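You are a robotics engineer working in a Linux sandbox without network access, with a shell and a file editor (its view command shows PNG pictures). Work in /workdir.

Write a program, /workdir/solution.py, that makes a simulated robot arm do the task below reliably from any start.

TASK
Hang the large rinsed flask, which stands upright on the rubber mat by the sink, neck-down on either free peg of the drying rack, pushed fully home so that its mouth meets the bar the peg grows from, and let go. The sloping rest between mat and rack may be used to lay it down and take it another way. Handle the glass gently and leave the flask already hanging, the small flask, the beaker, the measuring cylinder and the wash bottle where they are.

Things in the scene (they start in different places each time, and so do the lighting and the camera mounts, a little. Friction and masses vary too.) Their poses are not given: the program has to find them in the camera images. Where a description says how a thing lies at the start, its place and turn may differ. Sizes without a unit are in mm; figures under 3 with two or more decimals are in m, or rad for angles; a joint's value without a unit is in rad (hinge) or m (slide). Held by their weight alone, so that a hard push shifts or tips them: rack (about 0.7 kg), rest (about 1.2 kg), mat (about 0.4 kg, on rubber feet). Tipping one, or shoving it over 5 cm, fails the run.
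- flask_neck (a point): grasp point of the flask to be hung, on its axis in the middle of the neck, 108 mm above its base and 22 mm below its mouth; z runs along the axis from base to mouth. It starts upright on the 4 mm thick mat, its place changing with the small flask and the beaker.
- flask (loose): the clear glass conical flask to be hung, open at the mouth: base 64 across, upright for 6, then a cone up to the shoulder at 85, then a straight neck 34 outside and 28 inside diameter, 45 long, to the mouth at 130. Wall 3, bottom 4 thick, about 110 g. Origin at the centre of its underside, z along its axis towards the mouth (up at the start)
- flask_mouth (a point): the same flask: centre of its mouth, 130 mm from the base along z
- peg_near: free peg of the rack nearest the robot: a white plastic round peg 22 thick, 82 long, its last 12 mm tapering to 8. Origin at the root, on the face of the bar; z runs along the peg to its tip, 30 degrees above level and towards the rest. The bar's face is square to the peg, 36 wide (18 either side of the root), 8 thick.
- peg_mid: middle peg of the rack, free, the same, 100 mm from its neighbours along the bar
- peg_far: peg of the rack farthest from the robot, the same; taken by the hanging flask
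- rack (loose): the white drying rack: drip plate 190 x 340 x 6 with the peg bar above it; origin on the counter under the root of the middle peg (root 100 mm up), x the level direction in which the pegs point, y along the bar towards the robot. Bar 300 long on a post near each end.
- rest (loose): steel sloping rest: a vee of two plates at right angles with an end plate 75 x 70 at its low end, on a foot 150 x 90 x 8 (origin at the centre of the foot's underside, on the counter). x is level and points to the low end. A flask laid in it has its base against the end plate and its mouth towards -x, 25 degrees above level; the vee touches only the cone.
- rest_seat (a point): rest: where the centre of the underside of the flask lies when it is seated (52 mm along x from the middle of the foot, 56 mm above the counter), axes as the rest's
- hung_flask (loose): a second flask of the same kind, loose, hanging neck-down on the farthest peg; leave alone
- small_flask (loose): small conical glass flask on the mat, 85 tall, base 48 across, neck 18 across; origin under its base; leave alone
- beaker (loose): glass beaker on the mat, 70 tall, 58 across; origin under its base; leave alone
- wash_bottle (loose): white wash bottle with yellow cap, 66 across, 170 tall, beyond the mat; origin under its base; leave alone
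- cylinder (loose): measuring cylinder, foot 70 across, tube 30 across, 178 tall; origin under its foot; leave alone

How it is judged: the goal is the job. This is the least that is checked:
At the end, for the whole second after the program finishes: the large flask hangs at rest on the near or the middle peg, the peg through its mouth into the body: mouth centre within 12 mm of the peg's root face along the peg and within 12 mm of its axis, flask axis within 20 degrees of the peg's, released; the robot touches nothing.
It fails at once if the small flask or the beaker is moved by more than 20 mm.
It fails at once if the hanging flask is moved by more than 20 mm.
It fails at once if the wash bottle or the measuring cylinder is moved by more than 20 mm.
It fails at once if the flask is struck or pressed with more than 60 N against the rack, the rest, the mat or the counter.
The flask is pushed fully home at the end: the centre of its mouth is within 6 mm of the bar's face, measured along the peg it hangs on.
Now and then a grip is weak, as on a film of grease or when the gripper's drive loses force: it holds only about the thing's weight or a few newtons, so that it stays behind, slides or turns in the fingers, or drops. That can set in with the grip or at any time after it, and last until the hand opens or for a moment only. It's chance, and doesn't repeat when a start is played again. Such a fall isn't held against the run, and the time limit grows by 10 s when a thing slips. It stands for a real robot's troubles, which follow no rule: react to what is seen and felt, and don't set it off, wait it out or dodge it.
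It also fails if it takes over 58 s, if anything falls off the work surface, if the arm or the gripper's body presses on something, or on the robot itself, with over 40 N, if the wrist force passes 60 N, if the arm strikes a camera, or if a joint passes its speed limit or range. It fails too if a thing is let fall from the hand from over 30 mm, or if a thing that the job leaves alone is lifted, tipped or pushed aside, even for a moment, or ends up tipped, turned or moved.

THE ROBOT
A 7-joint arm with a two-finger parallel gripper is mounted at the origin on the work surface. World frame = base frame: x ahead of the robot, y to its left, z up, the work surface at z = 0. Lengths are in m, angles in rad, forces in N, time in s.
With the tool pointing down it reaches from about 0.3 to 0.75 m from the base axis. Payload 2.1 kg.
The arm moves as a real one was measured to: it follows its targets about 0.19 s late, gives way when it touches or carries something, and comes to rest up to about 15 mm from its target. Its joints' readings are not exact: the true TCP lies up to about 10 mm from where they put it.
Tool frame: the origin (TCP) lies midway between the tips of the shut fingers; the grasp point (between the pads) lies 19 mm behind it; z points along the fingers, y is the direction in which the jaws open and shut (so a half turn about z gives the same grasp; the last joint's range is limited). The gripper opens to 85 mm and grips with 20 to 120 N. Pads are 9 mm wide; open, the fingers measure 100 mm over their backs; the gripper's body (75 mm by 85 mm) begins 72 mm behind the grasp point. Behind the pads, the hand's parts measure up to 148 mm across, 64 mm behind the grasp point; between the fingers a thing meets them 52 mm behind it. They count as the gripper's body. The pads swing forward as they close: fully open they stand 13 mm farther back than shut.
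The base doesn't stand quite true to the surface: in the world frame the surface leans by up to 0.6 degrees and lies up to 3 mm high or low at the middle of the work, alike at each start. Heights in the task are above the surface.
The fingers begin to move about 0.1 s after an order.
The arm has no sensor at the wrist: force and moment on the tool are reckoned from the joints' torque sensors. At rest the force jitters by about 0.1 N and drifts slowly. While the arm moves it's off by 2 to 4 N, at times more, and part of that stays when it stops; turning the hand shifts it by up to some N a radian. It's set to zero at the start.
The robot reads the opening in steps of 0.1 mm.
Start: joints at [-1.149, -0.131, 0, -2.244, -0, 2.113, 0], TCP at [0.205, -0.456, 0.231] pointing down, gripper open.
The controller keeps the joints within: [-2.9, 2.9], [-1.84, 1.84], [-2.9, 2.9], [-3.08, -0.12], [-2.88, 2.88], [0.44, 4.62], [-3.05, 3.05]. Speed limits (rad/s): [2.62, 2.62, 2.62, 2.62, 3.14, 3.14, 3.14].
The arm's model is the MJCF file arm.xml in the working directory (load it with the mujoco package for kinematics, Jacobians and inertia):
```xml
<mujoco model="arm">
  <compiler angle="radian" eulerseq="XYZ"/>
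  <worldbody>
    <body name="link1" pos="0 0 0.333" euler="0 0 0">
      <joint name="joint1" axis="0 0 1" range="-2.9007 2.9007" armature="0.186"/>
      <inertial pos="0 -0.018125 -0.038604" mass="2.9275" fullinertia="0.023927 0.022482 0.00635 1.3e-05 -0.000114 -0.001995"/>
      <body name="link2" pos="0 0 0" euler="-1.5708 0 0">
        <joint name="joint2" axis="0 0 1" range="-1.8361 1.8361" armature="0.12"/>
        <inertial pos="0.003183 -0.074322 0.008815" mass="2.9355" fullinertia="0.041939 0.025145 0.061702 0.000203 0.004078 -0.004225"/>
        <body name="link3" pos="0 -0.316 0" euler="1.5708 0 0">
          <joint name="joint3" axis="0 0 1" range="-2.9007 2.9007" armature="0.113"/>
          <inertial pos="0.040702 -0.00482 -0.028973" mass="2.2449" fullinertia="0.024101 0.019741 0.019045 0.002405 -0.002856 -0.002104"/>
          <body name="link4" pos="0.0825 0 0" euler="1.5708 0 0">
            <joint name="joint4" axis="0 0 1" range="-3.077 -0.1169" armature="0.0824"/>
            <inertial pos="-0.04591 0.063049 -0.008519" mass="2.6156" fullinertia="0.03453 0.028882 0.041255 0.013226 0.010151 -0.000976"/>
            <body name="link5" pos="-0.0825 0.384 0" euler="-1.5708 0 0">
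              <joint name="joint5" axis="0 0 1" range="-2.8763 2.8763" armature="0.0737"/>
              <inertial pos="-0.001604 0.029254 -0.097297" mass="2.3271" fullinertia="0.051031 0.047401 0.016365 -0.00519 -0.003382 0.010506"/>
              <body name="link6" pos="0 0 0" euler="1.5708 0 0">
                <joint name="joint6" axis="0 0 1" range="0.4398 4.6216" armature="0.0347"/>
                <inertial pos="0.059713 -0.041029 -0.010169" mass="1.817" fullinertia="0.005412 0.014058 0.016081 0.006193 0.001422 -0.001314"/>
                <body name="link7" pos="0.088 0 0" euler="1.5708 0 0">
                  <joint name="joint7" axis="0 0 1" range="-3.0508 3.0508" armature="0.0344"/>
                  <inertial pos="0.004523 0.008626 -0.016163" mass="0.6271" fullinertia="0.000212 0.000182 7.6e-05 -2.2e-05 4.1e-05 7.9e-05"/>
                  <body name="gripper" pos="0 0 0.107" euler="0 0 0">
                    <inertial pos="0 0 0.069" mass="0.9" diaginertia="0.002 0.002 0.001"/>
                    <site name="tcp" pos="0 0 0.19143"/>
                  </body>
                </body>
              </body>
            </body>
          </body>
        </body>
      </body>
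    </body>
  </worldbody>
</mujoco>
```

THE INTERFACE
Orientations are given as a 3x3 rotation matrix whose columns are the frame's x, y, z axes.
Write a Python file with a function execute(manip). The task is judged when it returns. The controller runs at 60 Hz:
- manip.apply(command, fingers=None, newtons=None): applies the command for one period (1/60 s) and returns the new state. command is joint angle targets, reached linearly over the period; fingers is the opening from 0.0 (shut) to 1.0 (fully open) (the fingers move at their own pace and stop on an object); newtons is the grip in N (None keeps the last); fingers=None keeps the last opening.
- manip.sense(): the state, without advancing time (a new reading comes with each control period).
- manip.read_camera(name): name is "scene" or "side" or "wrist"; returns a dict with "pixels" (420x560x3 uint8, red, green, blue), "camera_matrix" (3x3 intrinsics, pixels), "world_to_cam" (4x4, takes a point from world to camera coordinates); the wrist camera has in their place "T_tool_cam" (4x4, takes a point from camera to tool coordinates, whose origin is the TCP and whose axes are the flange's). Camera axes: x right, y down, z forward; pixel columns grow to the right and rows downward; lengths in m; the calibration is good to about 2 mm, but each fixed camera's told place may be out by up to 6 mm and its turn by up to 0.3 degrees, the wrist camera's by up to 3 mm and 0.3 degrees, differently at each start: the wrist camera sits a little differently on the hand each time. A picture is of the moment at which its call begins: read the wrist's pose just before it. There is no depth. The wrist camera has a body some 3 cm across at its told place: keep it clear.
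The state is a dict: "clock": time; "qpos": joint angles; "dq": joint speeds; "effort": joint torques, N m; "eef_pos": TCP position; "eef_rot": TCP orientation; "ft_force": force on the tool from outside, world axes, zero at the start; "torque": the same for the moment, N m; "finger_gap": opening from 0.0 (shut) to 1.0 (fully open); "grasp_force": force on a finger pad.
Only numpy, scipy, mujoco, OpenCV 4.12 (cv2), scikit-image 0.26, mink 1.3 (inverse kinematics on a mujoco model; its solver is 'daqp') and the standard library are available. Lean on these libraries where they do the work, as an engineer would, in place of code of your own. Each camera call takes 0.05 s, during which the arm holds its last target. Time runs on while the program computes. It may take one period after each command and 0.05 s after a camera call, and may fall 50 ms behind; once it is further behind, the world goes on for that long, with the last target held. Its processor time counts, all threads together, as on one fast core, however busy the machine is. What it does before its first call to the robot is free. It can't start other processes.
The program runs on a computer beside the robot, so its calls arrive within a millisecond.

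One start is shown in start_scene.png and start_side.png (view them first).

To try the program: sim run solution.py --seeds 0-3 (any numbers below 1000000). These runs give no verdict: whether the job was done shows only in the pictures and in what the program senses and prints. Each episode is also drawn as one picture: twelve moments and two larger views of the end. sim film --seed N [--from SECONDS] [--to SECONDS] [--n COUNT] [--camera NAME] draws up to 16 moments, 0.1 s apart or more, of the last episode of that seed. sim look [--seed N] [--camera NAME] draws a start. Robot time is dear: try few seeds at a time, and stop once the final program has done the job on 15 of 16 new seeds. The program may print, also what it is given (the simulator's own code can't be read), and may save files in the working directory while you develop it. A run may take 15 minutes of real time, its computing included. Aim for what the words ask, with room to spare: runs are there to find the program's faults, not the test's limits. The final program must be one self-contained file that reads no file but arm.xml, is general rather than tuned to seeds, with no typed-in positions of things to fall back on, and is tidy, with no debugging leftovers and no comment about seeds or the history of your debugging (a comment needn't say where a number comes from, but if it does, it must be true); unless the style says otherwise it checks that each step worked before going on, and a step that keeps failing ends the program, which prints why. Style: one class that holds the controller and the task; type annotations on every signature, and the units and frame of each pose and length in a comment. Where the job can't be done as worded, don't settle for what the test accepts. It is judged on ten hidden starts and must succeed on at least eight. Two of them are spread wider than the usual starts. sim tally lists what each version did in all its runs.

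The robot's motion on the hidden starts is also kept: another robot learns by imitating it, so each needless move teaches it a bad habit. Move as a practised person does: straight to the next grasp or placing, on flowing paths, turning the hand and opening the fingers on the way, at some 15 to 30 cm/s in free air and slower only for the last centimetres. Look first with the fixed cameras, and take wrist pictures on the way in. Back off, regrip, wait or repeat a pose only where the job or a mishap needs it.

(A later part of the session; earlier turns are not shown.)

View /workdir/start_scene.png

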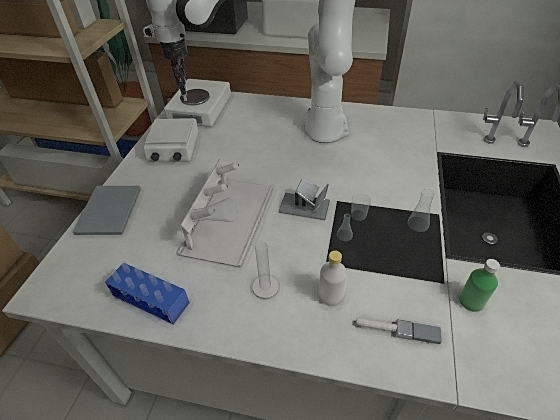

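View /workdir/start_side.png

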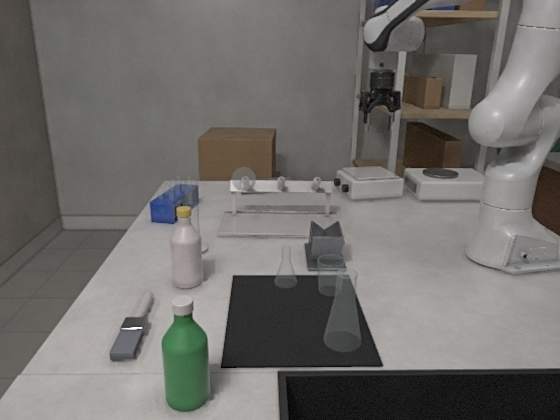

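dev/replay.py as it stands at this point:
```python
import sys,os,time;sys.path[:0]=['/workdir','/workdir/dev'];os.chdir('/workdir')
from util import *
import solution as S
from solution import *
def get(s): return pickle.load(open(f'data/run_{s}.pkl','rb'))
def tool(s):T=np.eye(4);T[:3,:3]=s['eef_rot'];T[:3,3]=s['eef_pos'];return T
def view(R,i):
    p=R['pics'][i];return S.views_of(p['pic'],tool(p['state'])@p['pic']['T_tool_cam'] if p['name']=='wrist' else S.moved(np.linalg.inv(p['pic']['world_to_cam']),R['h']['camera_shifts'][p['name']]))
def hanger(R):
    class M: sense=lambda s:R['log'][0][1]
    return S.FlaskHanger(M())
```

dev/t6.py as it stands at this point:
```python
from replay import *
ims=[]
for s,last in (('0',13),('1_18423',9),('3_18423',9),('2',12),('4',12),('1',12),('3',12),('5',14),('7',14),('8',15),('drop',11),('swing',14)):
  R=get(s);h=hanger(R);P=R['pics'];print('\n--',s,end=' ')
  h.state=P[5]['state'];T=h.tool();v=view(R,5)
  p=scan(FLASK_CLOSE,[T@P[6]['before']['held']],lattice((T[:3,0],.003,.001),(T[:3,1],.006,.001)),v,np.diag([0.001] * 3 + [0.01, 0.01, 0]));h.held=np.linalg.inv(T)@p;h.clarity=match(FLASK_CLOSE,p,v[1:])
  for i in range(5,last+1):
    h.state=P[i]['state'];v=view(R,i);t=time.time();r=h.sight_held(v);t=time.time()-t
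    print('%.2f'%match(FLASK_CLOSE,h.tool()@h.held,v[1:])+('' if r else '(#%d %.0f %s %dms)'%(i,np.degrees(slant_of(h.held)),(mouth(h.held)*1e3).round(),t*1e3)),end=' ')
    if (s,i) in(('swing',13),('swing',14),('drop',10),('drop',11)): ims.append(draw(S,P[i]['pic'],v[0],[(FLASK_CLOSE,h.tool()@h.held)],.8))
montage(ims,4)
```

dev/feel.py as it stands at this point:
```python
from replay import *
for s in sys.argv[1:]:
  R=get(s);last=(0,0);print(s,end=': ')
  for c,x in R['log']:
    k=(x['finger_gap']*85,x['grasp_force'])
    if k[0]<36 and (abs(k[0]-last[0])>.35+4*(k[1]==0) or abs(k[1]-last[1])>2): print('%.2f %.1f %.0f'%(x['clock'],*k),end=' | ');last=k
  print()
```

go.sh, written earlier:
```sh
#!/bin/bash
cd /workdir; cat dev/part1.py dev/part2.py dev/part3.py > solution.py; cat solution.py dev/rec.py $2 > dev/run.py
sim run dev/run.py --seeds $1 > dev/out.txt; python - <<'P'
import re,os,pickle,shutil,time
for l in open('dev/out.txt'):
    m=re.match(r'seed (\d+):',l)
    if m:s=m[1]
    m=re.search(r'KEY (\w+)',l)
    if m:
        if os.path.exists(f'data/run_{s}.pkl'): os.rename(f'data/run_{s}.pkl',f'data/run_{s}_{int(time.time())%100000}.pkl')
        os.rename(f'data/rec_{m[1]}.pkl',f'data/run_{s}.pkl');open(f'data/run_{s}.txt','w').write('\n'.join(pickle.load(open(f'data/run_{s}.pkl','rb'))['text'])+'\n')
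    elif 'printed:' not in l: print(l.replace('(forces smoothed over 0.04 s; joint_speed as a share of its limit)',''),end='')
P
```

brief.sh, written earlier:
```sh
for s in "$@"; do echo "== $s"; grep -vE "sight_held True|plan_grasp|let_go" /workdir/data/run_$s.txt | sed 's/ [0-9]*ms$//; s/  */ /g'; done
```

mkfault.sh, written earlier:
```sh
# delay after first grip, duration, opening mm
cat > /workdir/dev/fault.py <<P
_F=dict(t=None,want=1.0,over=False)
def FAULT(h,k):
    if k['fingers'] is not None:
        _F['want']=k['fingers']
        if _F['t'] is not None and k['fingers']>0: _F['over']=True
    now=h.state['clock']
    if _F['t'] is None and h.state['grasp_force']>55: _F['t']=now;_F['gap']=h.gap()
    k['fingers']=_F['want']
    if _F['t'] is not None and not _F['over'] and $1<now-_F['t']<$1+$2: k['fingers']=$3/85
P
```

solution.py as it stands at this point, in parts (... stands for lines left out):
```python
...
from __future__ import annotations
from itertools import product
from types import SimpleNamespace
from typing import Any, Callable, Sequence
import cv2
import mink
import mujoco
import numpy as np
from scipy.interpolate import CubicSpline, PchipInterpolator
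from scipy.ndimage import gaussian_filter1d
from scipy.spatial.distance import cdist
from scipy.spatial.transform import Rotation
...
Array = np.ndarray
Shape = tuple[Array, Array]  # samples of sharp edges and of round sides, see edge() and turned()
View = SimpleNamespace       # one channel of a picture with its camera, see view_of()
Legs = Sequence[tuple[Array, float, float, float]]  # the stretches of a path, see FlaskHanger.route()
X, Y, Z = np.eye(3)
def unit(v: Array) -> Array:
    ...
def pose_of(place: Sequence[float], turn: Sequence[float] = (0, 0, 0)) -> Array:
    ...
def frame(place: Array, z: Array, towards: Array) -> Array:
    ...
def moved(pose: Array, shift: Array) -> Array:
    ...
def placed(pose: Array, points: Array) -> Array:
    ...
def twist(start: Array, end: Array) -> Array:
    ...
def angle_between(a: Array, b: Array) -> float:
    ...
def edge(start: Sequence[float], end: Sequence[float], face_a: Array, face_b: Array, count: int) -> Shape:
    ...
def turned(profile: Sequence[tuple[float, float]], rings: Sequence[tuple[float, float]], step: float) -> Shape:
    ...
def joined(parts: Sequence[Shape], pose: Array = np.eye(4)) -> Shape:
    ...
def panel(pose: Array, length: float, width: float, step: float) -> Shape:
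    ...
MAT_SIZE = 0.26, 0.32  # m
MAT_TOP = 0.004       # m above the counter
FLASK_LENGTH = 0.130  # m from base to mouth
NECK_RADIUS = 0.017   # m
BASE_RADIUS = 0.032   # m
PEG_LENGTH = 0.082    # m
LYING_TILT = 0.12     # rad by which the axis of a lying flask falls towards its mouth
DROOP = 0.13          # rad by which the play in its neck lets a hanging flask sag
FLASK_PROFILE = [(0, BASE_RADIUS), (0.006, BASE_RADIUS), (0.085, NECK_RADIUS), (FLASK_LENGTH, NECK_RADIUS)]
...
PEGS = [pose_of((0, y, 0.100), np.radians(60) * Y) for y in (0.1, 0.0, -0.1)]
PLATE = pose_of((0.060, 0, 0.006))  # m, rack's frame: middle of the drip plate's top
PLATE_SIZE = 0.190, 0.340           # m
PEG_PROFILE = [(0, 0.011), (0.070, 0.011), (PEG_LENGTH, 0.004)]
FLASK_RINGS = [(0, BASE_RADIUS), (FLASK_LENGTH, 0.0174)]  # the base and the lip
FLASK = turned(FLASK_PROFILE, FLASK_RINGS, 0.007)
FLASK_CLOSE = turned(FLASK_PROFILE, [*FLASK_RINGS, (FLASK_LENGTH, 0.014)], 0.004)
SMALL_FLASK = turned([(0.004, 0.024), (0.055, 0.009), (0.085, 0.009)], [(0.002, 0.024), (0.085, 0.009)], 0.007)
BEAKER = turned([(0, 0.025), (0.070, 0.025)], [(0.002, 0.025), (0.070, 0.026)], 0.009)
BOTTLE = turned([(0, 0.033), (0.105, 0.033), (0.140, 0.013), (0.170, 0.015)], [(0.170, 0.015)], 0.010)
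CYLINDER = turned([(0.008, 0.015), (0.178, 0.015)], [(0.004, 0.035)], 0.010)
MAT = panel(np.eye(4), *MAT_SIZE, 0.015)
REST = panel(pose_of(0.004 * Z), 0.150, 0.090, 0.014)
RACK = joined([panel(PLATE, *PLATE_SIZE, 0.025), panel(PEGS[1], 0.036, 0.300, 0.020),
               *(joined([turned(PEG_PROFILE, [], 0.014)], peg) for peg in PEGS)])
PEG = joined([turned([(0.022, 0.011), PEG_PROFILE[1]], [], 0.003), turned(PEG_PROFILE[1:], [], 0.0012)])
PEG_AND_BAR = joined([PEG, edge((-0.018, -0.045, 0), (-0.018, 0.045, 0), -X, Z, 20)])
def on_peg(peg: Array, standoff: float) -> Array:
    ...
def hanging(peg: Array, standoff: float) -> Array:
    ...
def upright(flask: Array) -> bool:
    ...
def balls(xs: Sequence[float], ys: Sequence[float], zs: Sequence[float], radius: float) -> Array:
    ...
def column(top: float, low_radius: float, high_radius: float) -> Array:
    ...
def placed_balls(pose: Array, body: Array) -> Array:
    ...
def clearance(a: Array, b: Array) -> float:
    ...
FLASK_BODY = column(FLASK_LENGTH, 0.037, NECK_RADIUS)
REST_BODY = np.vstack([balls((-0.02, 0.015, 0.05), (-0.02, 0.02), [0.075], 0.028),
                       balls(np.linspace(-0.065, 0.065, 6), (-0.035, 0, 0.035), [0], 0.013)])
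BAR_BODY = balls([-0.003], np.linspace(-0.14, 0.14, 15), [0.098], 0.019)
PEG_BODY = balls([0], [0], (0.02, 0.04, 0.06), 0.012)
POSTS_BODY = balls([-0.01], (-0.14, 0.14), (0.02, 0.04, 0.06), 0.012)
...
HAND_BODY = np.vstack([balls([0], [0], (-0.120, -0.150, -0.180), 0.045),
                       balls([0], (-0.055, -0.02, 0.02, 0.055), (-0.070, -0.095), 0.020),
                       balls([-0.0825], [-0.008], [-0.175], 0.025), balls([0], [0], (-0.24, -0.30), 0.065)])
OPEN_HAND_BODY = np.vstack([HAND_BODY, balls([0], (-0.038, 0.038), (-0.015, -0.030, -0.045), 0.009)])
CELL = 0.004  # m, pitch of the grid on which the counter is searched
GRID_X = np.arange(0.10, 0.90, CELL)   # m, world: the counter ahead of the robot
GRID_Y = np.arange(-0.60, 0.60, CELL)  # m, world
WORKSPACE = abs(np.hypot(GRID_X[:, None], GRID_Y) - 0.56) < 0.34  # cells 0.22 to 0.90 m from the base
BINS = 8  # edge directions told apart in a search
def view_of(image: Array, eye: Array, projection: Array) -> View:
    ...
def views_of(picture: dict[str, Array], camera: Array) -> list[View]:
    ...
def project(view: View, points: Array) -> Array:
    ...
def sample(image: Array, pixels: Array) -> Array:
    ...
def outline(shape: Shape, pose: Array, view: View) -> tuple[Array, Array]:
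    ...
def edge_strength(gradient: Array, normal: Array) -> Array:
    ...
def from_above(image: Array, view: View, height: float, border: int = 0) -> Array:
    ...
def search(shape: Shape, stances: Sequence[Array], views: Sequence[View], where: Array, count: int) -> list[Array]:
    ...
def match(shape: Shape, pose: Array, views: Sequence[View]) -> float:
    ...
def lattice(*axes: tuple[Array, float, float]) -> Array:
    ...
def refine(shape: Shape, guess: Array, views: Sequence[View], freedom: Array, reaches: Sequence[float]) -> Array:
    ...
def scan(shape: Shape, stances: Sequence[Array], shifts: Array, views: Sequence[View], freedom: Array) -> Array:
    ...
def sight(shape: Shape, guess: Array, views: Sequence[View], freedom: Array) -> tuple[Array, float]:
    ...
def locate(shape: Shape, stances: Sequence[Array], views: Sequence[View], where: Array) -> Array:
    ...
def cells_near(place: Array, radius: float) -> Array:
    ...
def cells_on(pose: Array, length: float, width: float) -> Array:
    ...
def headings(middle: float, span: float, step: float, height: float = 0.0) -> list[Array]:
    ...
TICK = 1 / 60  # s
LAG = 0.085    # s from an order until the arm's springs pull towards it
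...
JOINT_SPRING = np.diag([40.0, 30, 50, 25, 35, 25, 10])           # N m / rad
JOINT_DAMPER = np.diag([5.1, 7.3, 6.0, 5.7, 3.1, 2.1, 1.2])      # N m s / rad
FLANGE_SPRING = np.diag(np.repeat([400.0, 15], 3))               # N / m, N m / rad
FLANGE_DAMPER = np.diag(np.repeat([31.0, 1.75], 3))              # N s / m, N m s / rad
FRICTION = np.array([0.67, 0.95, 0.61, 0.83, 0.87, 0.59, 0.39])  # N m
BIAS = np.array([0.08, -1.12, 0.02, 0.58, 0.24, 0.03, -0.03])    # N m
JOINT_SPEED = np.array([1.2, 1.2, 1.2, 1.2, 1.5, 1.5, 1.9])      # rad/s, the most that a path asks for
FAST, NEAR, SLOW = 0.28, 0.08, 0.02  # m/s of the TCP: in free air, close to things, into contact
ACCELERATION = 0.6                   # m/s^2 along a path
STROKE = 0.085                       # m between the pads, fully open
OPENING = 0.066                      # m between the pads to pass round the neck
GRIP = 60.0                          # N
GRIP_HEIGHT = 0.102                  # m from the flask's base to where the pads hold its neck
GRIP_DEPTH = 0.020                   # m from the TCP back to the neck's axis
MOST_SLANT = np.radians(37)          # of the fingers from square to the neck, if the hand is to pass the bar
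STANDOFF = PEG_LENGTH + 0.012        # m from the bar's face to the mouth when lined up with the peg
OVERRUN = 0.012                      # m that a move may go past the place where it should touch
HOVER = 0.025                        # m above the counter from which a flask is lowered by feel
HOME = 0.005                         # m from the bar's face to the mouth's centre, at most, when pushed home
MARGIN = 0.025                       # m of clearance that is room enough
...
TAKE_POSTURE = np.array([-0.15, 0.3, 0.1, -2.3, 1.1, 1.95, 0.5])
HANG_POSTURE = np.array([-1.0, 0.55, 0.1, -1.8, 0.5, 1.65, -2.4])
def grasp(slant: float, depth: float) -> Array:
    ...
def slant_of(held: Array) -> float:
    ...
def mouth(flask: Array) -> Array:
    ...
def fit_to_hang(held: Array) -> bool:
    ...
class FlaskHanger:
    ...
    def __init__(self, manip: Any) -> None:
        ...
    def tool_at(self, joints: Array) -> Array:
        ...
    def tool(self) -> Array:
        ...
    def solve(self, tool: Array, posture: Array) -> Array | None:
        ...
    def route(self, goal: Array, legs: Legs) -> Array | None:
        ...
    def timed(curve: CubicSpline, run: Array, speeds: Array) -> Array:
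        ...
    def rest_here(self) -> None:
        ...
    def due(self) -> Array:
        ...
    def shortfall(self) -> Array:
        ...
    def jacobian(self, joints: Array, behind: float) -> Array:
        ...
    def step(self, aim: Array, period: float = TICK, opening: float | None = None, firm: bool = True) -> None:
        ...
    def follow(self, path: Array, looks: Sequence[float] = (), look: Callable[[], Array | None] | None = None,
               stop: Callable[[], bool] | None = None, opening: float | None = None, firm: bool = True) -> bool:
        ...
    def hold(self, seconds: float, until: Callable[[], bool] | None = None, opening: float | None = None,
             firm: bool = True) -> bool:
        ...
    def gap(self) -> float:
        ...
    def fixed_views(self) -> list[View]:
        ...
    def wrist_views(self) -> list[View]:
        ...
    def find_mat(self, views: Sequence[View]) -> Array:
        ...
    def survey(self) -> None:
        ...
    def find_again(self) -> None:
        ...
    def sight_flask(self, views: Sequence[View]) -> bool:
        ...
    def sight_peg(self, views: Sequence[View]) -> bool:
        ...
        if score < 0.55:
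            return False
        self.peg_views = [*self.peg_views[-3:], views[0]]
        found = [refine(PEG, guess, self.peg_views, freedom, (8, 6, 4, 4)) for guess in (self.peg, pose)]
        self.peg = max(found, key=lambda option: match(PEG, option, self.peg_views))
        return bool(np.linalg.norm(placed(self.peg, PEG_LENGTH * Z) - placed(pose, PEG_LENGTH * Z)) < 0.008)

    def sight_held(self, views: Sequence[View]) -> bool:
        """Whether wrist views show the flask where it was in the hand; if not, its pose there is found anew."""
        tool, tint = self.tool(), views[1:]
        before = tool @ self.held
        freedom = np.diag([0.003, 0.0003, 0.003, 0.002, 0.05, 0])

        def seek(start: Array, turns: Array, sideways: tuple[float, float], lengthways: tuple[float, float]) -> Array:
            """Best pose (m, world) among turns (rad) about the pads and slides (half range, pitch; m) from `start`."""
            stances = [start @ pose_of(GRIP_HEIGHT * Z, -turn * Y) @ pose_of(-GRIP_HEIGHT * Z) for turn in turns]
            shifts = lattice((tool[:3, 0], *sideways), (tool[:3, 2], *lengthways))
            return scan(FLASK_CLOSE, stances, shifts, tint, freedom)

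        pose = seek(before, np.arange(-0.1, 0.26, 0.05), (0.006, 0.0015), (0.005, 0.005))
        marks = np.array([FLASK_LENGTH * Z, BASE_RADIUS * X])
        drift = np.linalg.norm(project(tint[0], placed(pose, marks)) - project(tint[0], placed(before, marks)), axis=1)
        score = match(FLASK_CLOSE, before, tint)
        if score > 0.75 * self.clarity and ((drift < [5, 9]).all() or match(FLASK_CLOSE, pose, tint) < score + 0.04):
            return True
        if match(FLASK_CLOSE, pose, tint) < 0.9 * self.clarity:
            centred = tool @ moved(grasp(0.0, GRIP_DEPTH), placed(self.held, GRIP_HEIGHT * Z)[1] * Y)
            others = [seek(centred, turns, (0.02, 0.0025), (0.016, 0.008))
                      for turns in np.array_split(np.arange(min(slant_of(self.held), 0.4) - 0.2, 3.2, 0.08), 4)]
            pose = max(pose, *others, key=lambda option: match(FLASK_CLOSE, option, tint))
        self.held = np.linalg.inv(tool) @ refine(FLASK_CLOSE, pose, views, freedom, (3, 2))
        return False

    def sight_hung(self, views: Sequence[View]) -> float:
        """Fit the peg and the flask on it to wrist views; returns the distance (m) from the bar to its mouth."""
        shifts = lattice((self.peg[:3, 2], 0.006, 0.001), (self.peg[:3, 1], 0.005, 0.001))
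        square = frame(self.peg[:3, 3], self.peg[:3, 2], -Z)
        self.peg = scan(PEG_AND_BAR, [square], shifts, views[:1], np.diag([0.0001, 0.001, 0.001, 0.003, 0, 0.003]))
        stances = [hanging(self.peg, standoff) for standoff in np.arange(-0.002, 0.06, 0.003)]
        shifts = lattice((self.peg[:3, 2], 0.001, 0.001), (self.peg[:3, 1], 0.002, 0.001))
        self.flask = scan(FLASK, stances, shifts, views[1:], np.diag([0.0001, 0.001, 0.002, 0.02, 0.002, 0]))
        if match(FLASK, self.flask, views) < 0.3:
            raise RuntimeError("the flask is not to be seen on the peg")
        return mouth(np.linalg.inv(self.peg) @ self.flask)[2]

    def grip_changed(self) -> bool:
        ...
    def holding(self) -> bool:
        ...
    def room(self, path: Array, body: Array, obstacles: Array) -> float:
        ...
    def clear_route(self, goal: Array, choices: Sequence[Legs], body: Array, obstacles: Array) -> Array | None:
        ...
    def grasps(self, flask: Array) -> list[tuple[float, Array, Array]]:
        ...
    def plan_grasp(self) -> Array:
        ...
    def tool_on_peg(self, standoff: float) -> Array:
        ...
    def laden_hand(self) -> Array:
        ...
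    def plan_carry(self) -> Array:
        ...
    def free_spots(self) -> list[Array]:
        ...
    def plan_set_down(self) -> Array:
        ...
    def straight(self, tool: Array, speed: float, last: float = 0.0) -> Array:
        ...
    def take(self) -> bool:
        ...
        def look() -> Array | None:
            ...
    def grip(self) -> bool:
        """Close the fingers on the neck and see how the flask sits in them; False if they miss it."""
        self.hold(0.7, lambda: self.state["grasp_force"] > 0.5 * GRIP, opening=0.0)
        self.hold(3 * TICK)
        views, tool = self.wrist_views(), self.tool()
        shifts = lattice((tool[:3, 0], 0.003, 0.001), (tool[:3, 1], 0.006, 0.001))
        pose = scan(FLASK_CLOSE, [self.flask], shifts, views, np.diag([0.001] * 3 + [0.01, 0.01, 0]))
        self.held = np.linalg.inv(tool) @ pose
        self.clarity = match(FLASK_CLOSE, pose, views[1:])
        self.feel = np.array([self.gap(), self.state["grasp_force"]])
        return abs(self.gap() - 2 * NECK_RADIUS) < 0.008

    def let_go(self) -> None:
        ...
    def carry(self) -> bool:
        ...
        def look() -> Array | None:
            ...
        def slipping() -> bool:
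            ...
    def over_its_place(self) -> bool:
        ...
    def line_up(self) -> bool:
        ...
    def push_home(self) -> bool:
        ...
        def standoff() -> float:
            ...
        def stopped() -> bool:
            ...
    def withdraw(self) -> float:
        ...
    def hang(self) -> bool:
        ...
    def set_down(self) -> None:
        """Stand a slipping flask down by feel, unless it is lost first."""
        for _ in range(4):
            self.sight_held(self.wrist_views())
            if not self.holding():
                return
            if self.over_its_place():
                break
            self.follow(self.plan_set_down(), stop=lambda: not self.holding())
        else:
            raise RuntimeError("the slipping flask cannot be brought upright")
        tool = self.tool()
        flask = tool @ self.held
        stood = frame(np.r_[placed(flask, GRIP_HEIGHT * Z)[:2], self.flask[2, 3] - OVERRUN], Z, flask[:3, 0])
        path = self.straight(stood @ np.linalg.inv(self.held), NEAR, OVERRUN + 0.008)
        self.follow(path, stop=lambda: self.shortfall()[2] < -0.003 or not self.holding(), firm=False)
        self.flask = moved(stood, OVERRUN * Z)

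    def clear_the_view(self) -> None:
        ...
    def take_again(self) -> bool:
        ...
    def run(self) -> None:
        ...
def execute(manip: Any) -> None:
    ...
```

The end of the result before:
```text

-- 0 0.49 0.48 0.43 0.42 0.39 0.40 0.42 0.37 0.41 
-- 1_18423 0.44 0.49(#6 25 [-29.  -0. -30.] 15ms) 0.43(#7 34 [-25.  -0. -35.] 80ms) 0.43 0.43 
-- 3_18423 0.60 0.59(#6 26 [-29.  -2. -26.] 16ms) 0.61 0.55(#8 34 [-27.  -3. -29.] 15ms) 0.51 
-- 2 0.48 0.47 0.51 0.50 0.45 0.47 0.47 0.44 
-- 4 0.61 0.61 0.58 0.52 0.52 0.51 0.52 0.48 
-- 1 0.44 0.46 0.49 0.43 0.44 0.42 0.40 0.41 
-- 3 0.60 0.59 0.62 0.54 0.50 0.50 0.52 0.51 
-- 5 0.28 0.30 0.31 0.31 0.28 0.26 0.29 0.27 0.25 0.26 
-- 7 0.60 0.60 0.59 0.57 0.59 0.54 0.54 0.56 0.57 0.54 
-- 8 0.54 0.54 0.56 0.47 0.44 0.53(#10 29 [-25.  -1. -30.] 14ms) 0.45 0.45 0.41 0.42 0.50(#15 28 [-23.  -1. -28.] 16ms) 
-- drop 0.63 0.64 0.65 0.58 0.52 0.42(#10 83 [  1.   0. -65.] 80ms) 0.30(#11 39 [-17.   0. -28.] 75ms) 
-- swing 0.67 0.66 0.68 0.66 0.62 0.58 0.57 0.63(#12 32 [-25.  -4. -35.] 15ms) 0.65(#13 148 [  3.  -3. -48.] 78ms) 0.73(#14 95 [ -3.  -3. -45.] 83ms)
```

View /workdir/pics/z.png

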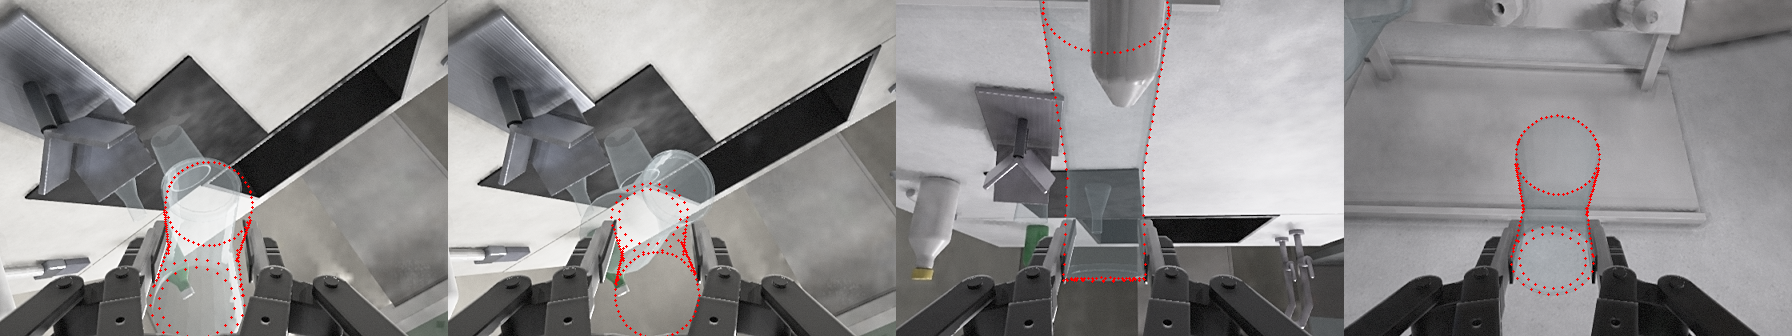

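```bash
cd /workdir/dev; cat > t7.py <<'E'
from replay import *
class M:
    def __init__(s,d):s.d=d
    def sense(s):return s.d['state']
    def read_camera(s,n):return s.d[n]
for s in range(14):
    d=load(s);h=FlaskHanger(M(d));h.survey();v=h.fixed_views()[2];px=d['side']['pixels'].astype(np.float32)
    col=lambda P:np.median(sample(cv2.blur(px,(5,5)),project(v,P)[None])[0],0)
    g=col(h.flask[:3,3]+lattice((X,.015,.003),(Z,.015,.003))+.03*Z);m=col(h.mat[:3,3]+lattice((X,.11,.02),(Y,.14,.02)));w=col(h.mat[:3,3]+lattice((X,.17,.34),(Y,.14,.02)))
    c=(g-m*.6)/w;print(s,(c/c.mean()-1).round(3),c.mean().round(2),round(match(FLASK,h.flask,h.fixed_views()[1::2]),2),(h.obstacles[[10,15,22],:2]*1e3).round().ravel())
E
python t7.py;  python -c "
from replay import *
R=get(5);ims=[]
for i in (5,10,15): ims.append(np.uint8(np.repeat((100+view(R,i)[1].image*2).clip(0,255)[...,None],3,2)))
montage(ims,3)"
```

View /workdir/pics/z.png

```text
0 [-0.055  0.007  0.048] 0.77 0.76 [785. 104. 806.   9. 559. -42.]
1 [-0.037  0.016  0.021] 0.41 0.59 [770.  88. 781. -48. 447. -17.]
2 [-0.036  0.017  0.019] 0.62 0.69 [788.  90. 733. -37. 448. -90.]
3 [-0.048  0.015  0.033] 0.75 0.71 [752. 125. 753. -10. 459.  24.]
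4 [-0.1    0.044  0.056] 0.46 0.78 [708.  97. 787. -21. 522.   5.]
5 [-0.019 -0.001  0.02 ] 0.32 0.49 [745. 119. 783. -57. 520.  33.]
6 [-0.096  0.031  0.065] 0.38 0.73 [739. 140. 798. -12. 542. -46.]
7 [-0.081  0.033  0.048] 0.63 0.81 [727. 138. 739. -12. 496.  23.]
8 [-0.059  0.007  0.052] 0.67 0.75 [713.  97. 766. -69. 482. -35.]
9 [-0.05   0.002  0.048] 0.37 0.58 [776. 111. 742. -40. 548. -32.]
10 [-0.084  0.009  0.075] 0.48 0.74 [764. 105. 736. -37. 513.  28.]
11 [-0.058  0.012  0.046] 0.36 0.62 [717.  69. 759. -91. 451. -55.]
12 [-0.081  0.011  0.07 ] 0.32 0.71 [781. 105. 726. -23. 527.  -5.]
13 [-0.08   0.039  0.041] 0.31 0.68 [761.  89. 805. -64. 537.  10.]
```

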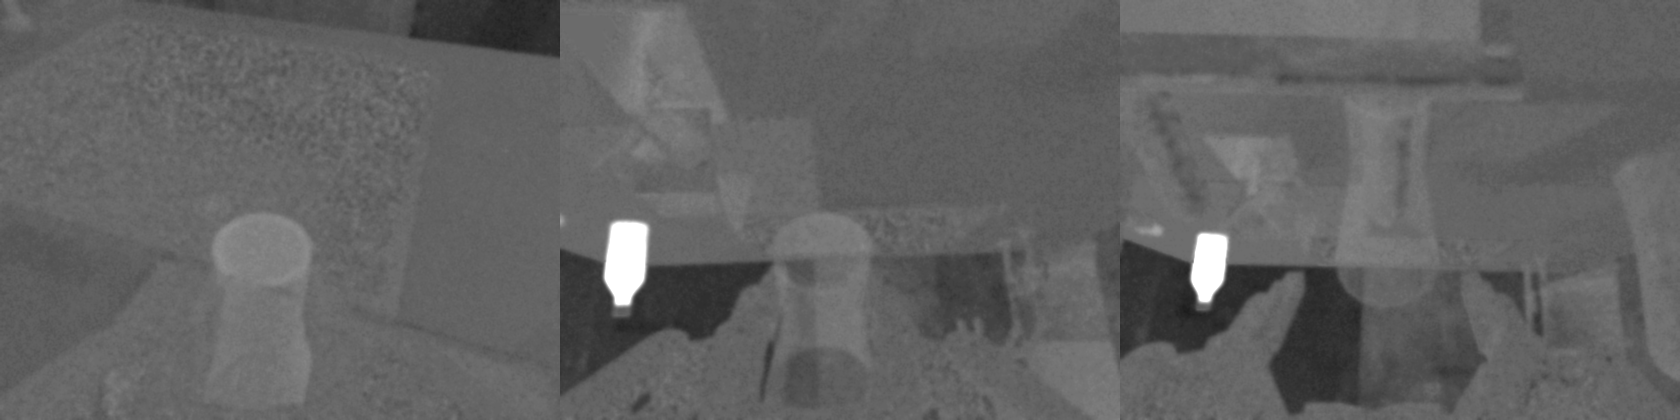

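```bash
cd /workdir/dev; python - <<'E'
s=open('part3.py').read()
a=s.index('    def sight_held');b=s.index('    def sight_hung')
t=s[a:b].replace("tool, tint = self.tool(), views[1:]","tool = self.tool()").replace("shifts, tint, freedom","shifts, views[1:], freedom").replace("tint","views")
t=t.replace("            return scan(FLASK_CLOSE, stances, shifts, views[1:], freedom)","            return refine(FLASK_CLOSE, scan(FLASK_CLOSE, stances, shifts, views[1:], freedom), views, freedom, (3, 2))").replace("@ refine(FLASK_CLOSE, pose, views, freedom, (3, 2))","@ pose").replace("0.75 * self","0.7 * self").replace("0.9 * self","0.85 * self")
s=s[:a]+t+s[b:]
s=s.replace("self.clarity = match(FLASK_CLOSE, pose, views[1:])","self.clarity = match(FLASK_CLOSE, pose, views)")
open('part3.py','w').write(s)
E
cat part?.py > ../solution.py; OMP_NUM_THREADS=1 python t6.py; python -c "
from replay import *
R=get('swing');print()
for i in (12,13,14): print(match(FLASK_CLOSE,tool(R['pics'][i]['state'])@R['pics'][6]['before']['held'],view(R,i)),match(FLASK_CLOSE,tool(R['pics'][i]['state'])@R['pics'][6]['before']['held'],view(R,i)[1:]))"
bash mkfault.sh 2.2 0.4 40; ./go.sh 10 dev/fault.py;  bash mkfault.sh 2.6 30 32.8; ./go.sh 6 dev/fault.py; bash brief.sh 10 6 | grep -v sight_peg; python feel.py 10 6
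```

```text

-- 0 0.49 0.48 0.43 0.42 0.39 0.40 0.42 0.41(#12 33 [-23.  -4. -31.] 18ms) 0.42 
-- 1_18423 0.44 0.49(#6 25 [-29.  -0. -30.] 17ms) 0.39(#7 36 [-24.  -0. -34.] 17ms) 0.43(#8 33 [-26.  -0. -32.] 16ms) 0.42 
-- 3_18423 0.60 0.59(#6 26 [-29.  -2. -26.] 19ms) 0.61 0.55(#8 34 [-27.  -3. -29.] 16ms) 0.51 
-- 2 0.48 0.47 0.51 0.50 0.45 0.47 0.47 0.44 
-- 4 0.61 0.61 0.58 0.52 0.52 0.51 0.52 0.48 
-- 1 0.44 0.46 0.49 0.43 0.44 0.42 0.40 0.41 
-- 3 0.60 0.59 0.62 0.54 0.50 0.50 0.52 0.51 
-- 5 0.28 0.30 0.31 0.31 0.28 0.26 0.29 0.27 0.25 0.26 
-- 7 0.60 0.60 0.59 0.57 0.59 0.54(#10 23 [-25.  -2. -29.] 18ms) 0.57(#11 22 [-27.  -2. -28.] 18ms) 0.56 0.58 0.54 
-- 8 0.54 0.54 0.56 0.47 0.44 0.53(#10 29 [-25.  -1. -30.] 17ms) 0.45 0.45 0.41 0.42 0.42 
-- drop 0.63 0.64 0.65 0.58 0.52 0.42(#10 83 [  1.   0. -65.] 108ms) 0.28(#11 62 [-18.   0. -44.] 112ms) 
-- swing 0.67 0.66 0.68 0.66 0.62 0.58 0.57 0.63(#12 32 [-25.  -4. -35.] 18ms) 0.65(#13 148 [  3.  -3. -48.] 97ms) 0.73(#14 95 [ -3.  -3. -45.] 95ms) 
0.3944386424021799 0.44936880113148703
0.24603292932543167 0.21114647291954097
0.24498699618867703 0.25068701618240974
seed 10: ran (23.27 s, 3.76 s of it while the program computed)
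  peaks : {'wrist_N': 2.48, 'joint_speed': 0.64}
    Stopped: there is no room to grasp the flask
seed 10 drawn, picture: /workdir/pics/film_31_10.png
1 run
seed 6: ran (16.97 s, 0.38 s of it while the program computed)
  peaks : {'wrist_N': 3.15, 'joint_speed': 0.64}
    Stopped: there is no clear way to carry the flask to the rack
seed 6 drawn, picture: /workdir/pics/film_32_6.png
1 run
== 10
0.00 #1 survey None [520.8 312.5 6.5] [ 0. 0. 57.3] [ 441.1 -374.5 -2. ]
3.60 #2 sight_flask True [520.2 303.3 5.6] [-0.1 0.1 57.3] 0.83
3.87 #3 sight_flask True [520.5 304.2 5.7] [-0.2 0.4 57.3] 0.84
4.17 #4 sight_flask True [521.1 304.9 6.1] [-0.2 0.5 57.3] 0.83
5.32 #5 grip True 31.2 60 [-27.6 -0. -29.9] [21.8 0.5]
5.32 #5 take True
5.32 #5 plan_carry [ 348. -294.7 139. ] [84.8]
7.67 #10 sight_held False [ 1.9 0.3 -64.8] [83.6 0. ] 0.44
7.95 #10 carry False [ 5.2 -25.2 266. ]
7.95 #11 sight_held False [-39.9 0.2 -54.5] [38.7 -0. ] 0.27
7.95 #11 plan_set_down 
8.18 #12 sight_held False [ 38.8 0. -44.7] [143.4 -0. ] 0.2
8.18 #12 set_down None
8.69 #13 sight_flask False [ 388. -152. 0.] [ 0. 0. 57.3] 0.16
8.69 #29 find_again None [507.5 214.9 34. ] [-13. -55.5 -6. ] [ 441.1 -374.5 -2. ]
13.08 #30 sight_flask False [507.5 214.9 34. ] [-13. -55.5 -6. ] 0.14
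13.38 #31 sight_flask True [490.4 216.2 47.2] [-13.1 -55.5 -5.8] 0.42
13.68 #32 sight_flask False [490.4 216.2 47.2] [-13.1 -55.5 -5.8] 0.26
15.15 #33 grip False 0.0 0 [-30.4 -0.5 -6.4] [-10.2 0.2]
15.15 #33 take False
15.15 #33 take_again False
15.67 #34 sight_flask False [490.4 216.2 47.2] [-13.1 -55.5 -5.8] 0.22
15.67 #40 find_again None [ 378.4 -404.7 34.6] [-28.2 -49.3 -7.4] [ 441.1 -374.5 -2. ]
20.48 #41 sight_flask False [ 378.4 -404.7 34.6] [-28.2 -49.3 -7.3] 0.1
20.73 #42 sight_flask False [ 378.4 -404.7 34.6] [-28.2 -49.3 -7.3] 0.11
21.04 #43 sight_flask False [ 378.4 -404.7 34.6] [-28.2 -49.3 -7.3] 0.14
21.18 #43 take False
21.18 #43 take_again False
21.19 #44 sight_flask False [ 378.4 -404.7 34.6] [-28.2 -49.3 -7.3] 0.16
21.19 #48 find_again None [474.4 213.5 34.7] [ 3.2 -56.6 -8.2] [ 441.1 -374.5 -2. ]
== 6
0.00 #1 survey None [500.8 294.8 6.5] [ 0. 0. 57.3] [ 467.6 -402.2 -0.2]
3.54 #2 sight_flask True [503.8 286.2 8.7] [-0. -0. 57.3] 0.83
3.81 #3 sight_flask True [504.2 287.2 8.8] [-0. 0.1 57.3] 0.82
4.11 #4 sight_flask True [504.7 288. 9.1] [-0. 0.2 57.3] 0.82
5.26 #5 grip True 30.3 63 [-28.2 -3.5 -29.2] [21.2 -0.7]
5.26 #5 take True
5.26 #5 plan_carry [ 375.7 -321. 140.8] [83.9]
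8.54 #12 sight_held False [ 2.5 -3.3 -48.7] [145.7 -0. ] 0.65
8.68 #12 carry False [-29.3 0.7 137.1]
8.68 #13 sight_held False [ 2.1 -3.3 -45.8] [146.2 -0. ] 0.65
8.68 #13 plan_set_down 
10.86 #14 set_down None
11.09 #15 sight_flask True [ 453.1 -190.1 4.2] [-0.1 0. 57.3] 0.74
13.54 #16 sight_flask True [ 453.7 -193.7 3.4] [ 0.1 -0.2 57.3] 0.68
14.19 #17 sight_flask True [ 454.4 -193.4 1.6] [ 0. -0.3 57.3] 0.77
14.49 #18 sight_flask True [ 455.5 -193.5 1.7] [ 0.1 -0.2 57.3] 0.76
15.62 #19 grip True 30.4 62 [-26.4 -2.8 -32.2] [27. 0.]
15.62 #19 take True
15.62 #19 take_again True
10: 5.23 35.2 0 | 5.25 32.9 20 | 5.27 31.2 62 | 7.60 32.6 26 | 8.09 25.4 0 | 8.12 20.4 0 | 8.16 15.4 0 | 8.24 3.0 0 | 8.39 8.3 0 | 8.43 13.4 0 | 8.46 18.4 0 | 8.49 23.4 0 | 8.53 28.2 0 | 8.56 33.3 0 | 14.77 27.7 0 | 14.80 22.9 0 | 14.83 17.8 0 | 14.87 12.8 0 | 14.90 7.8 0 | 14.93 2.8 0 | 15.37 8.3 0 | 15.40 13.4 0 | 15.43 18.4 0 | 15.47 23.2 0 | 15.50 28.2 0 | 15.53 33.3 0 | 
6: 5.17 35.2 0 | 5.19 32.7 4 | 5.21 30.8 48 | 5.22 30.3 63 | 7.97 32.7 7 | 8.04 32.9 4 | 8.12 32.9 7 | 8.41 32.9 5 | 10.97 34.3 0 | 15.54 35.2 0 | 15.56 32.9 9 | 15.57 30.8 51 | 15.59 30.4 62 |
```

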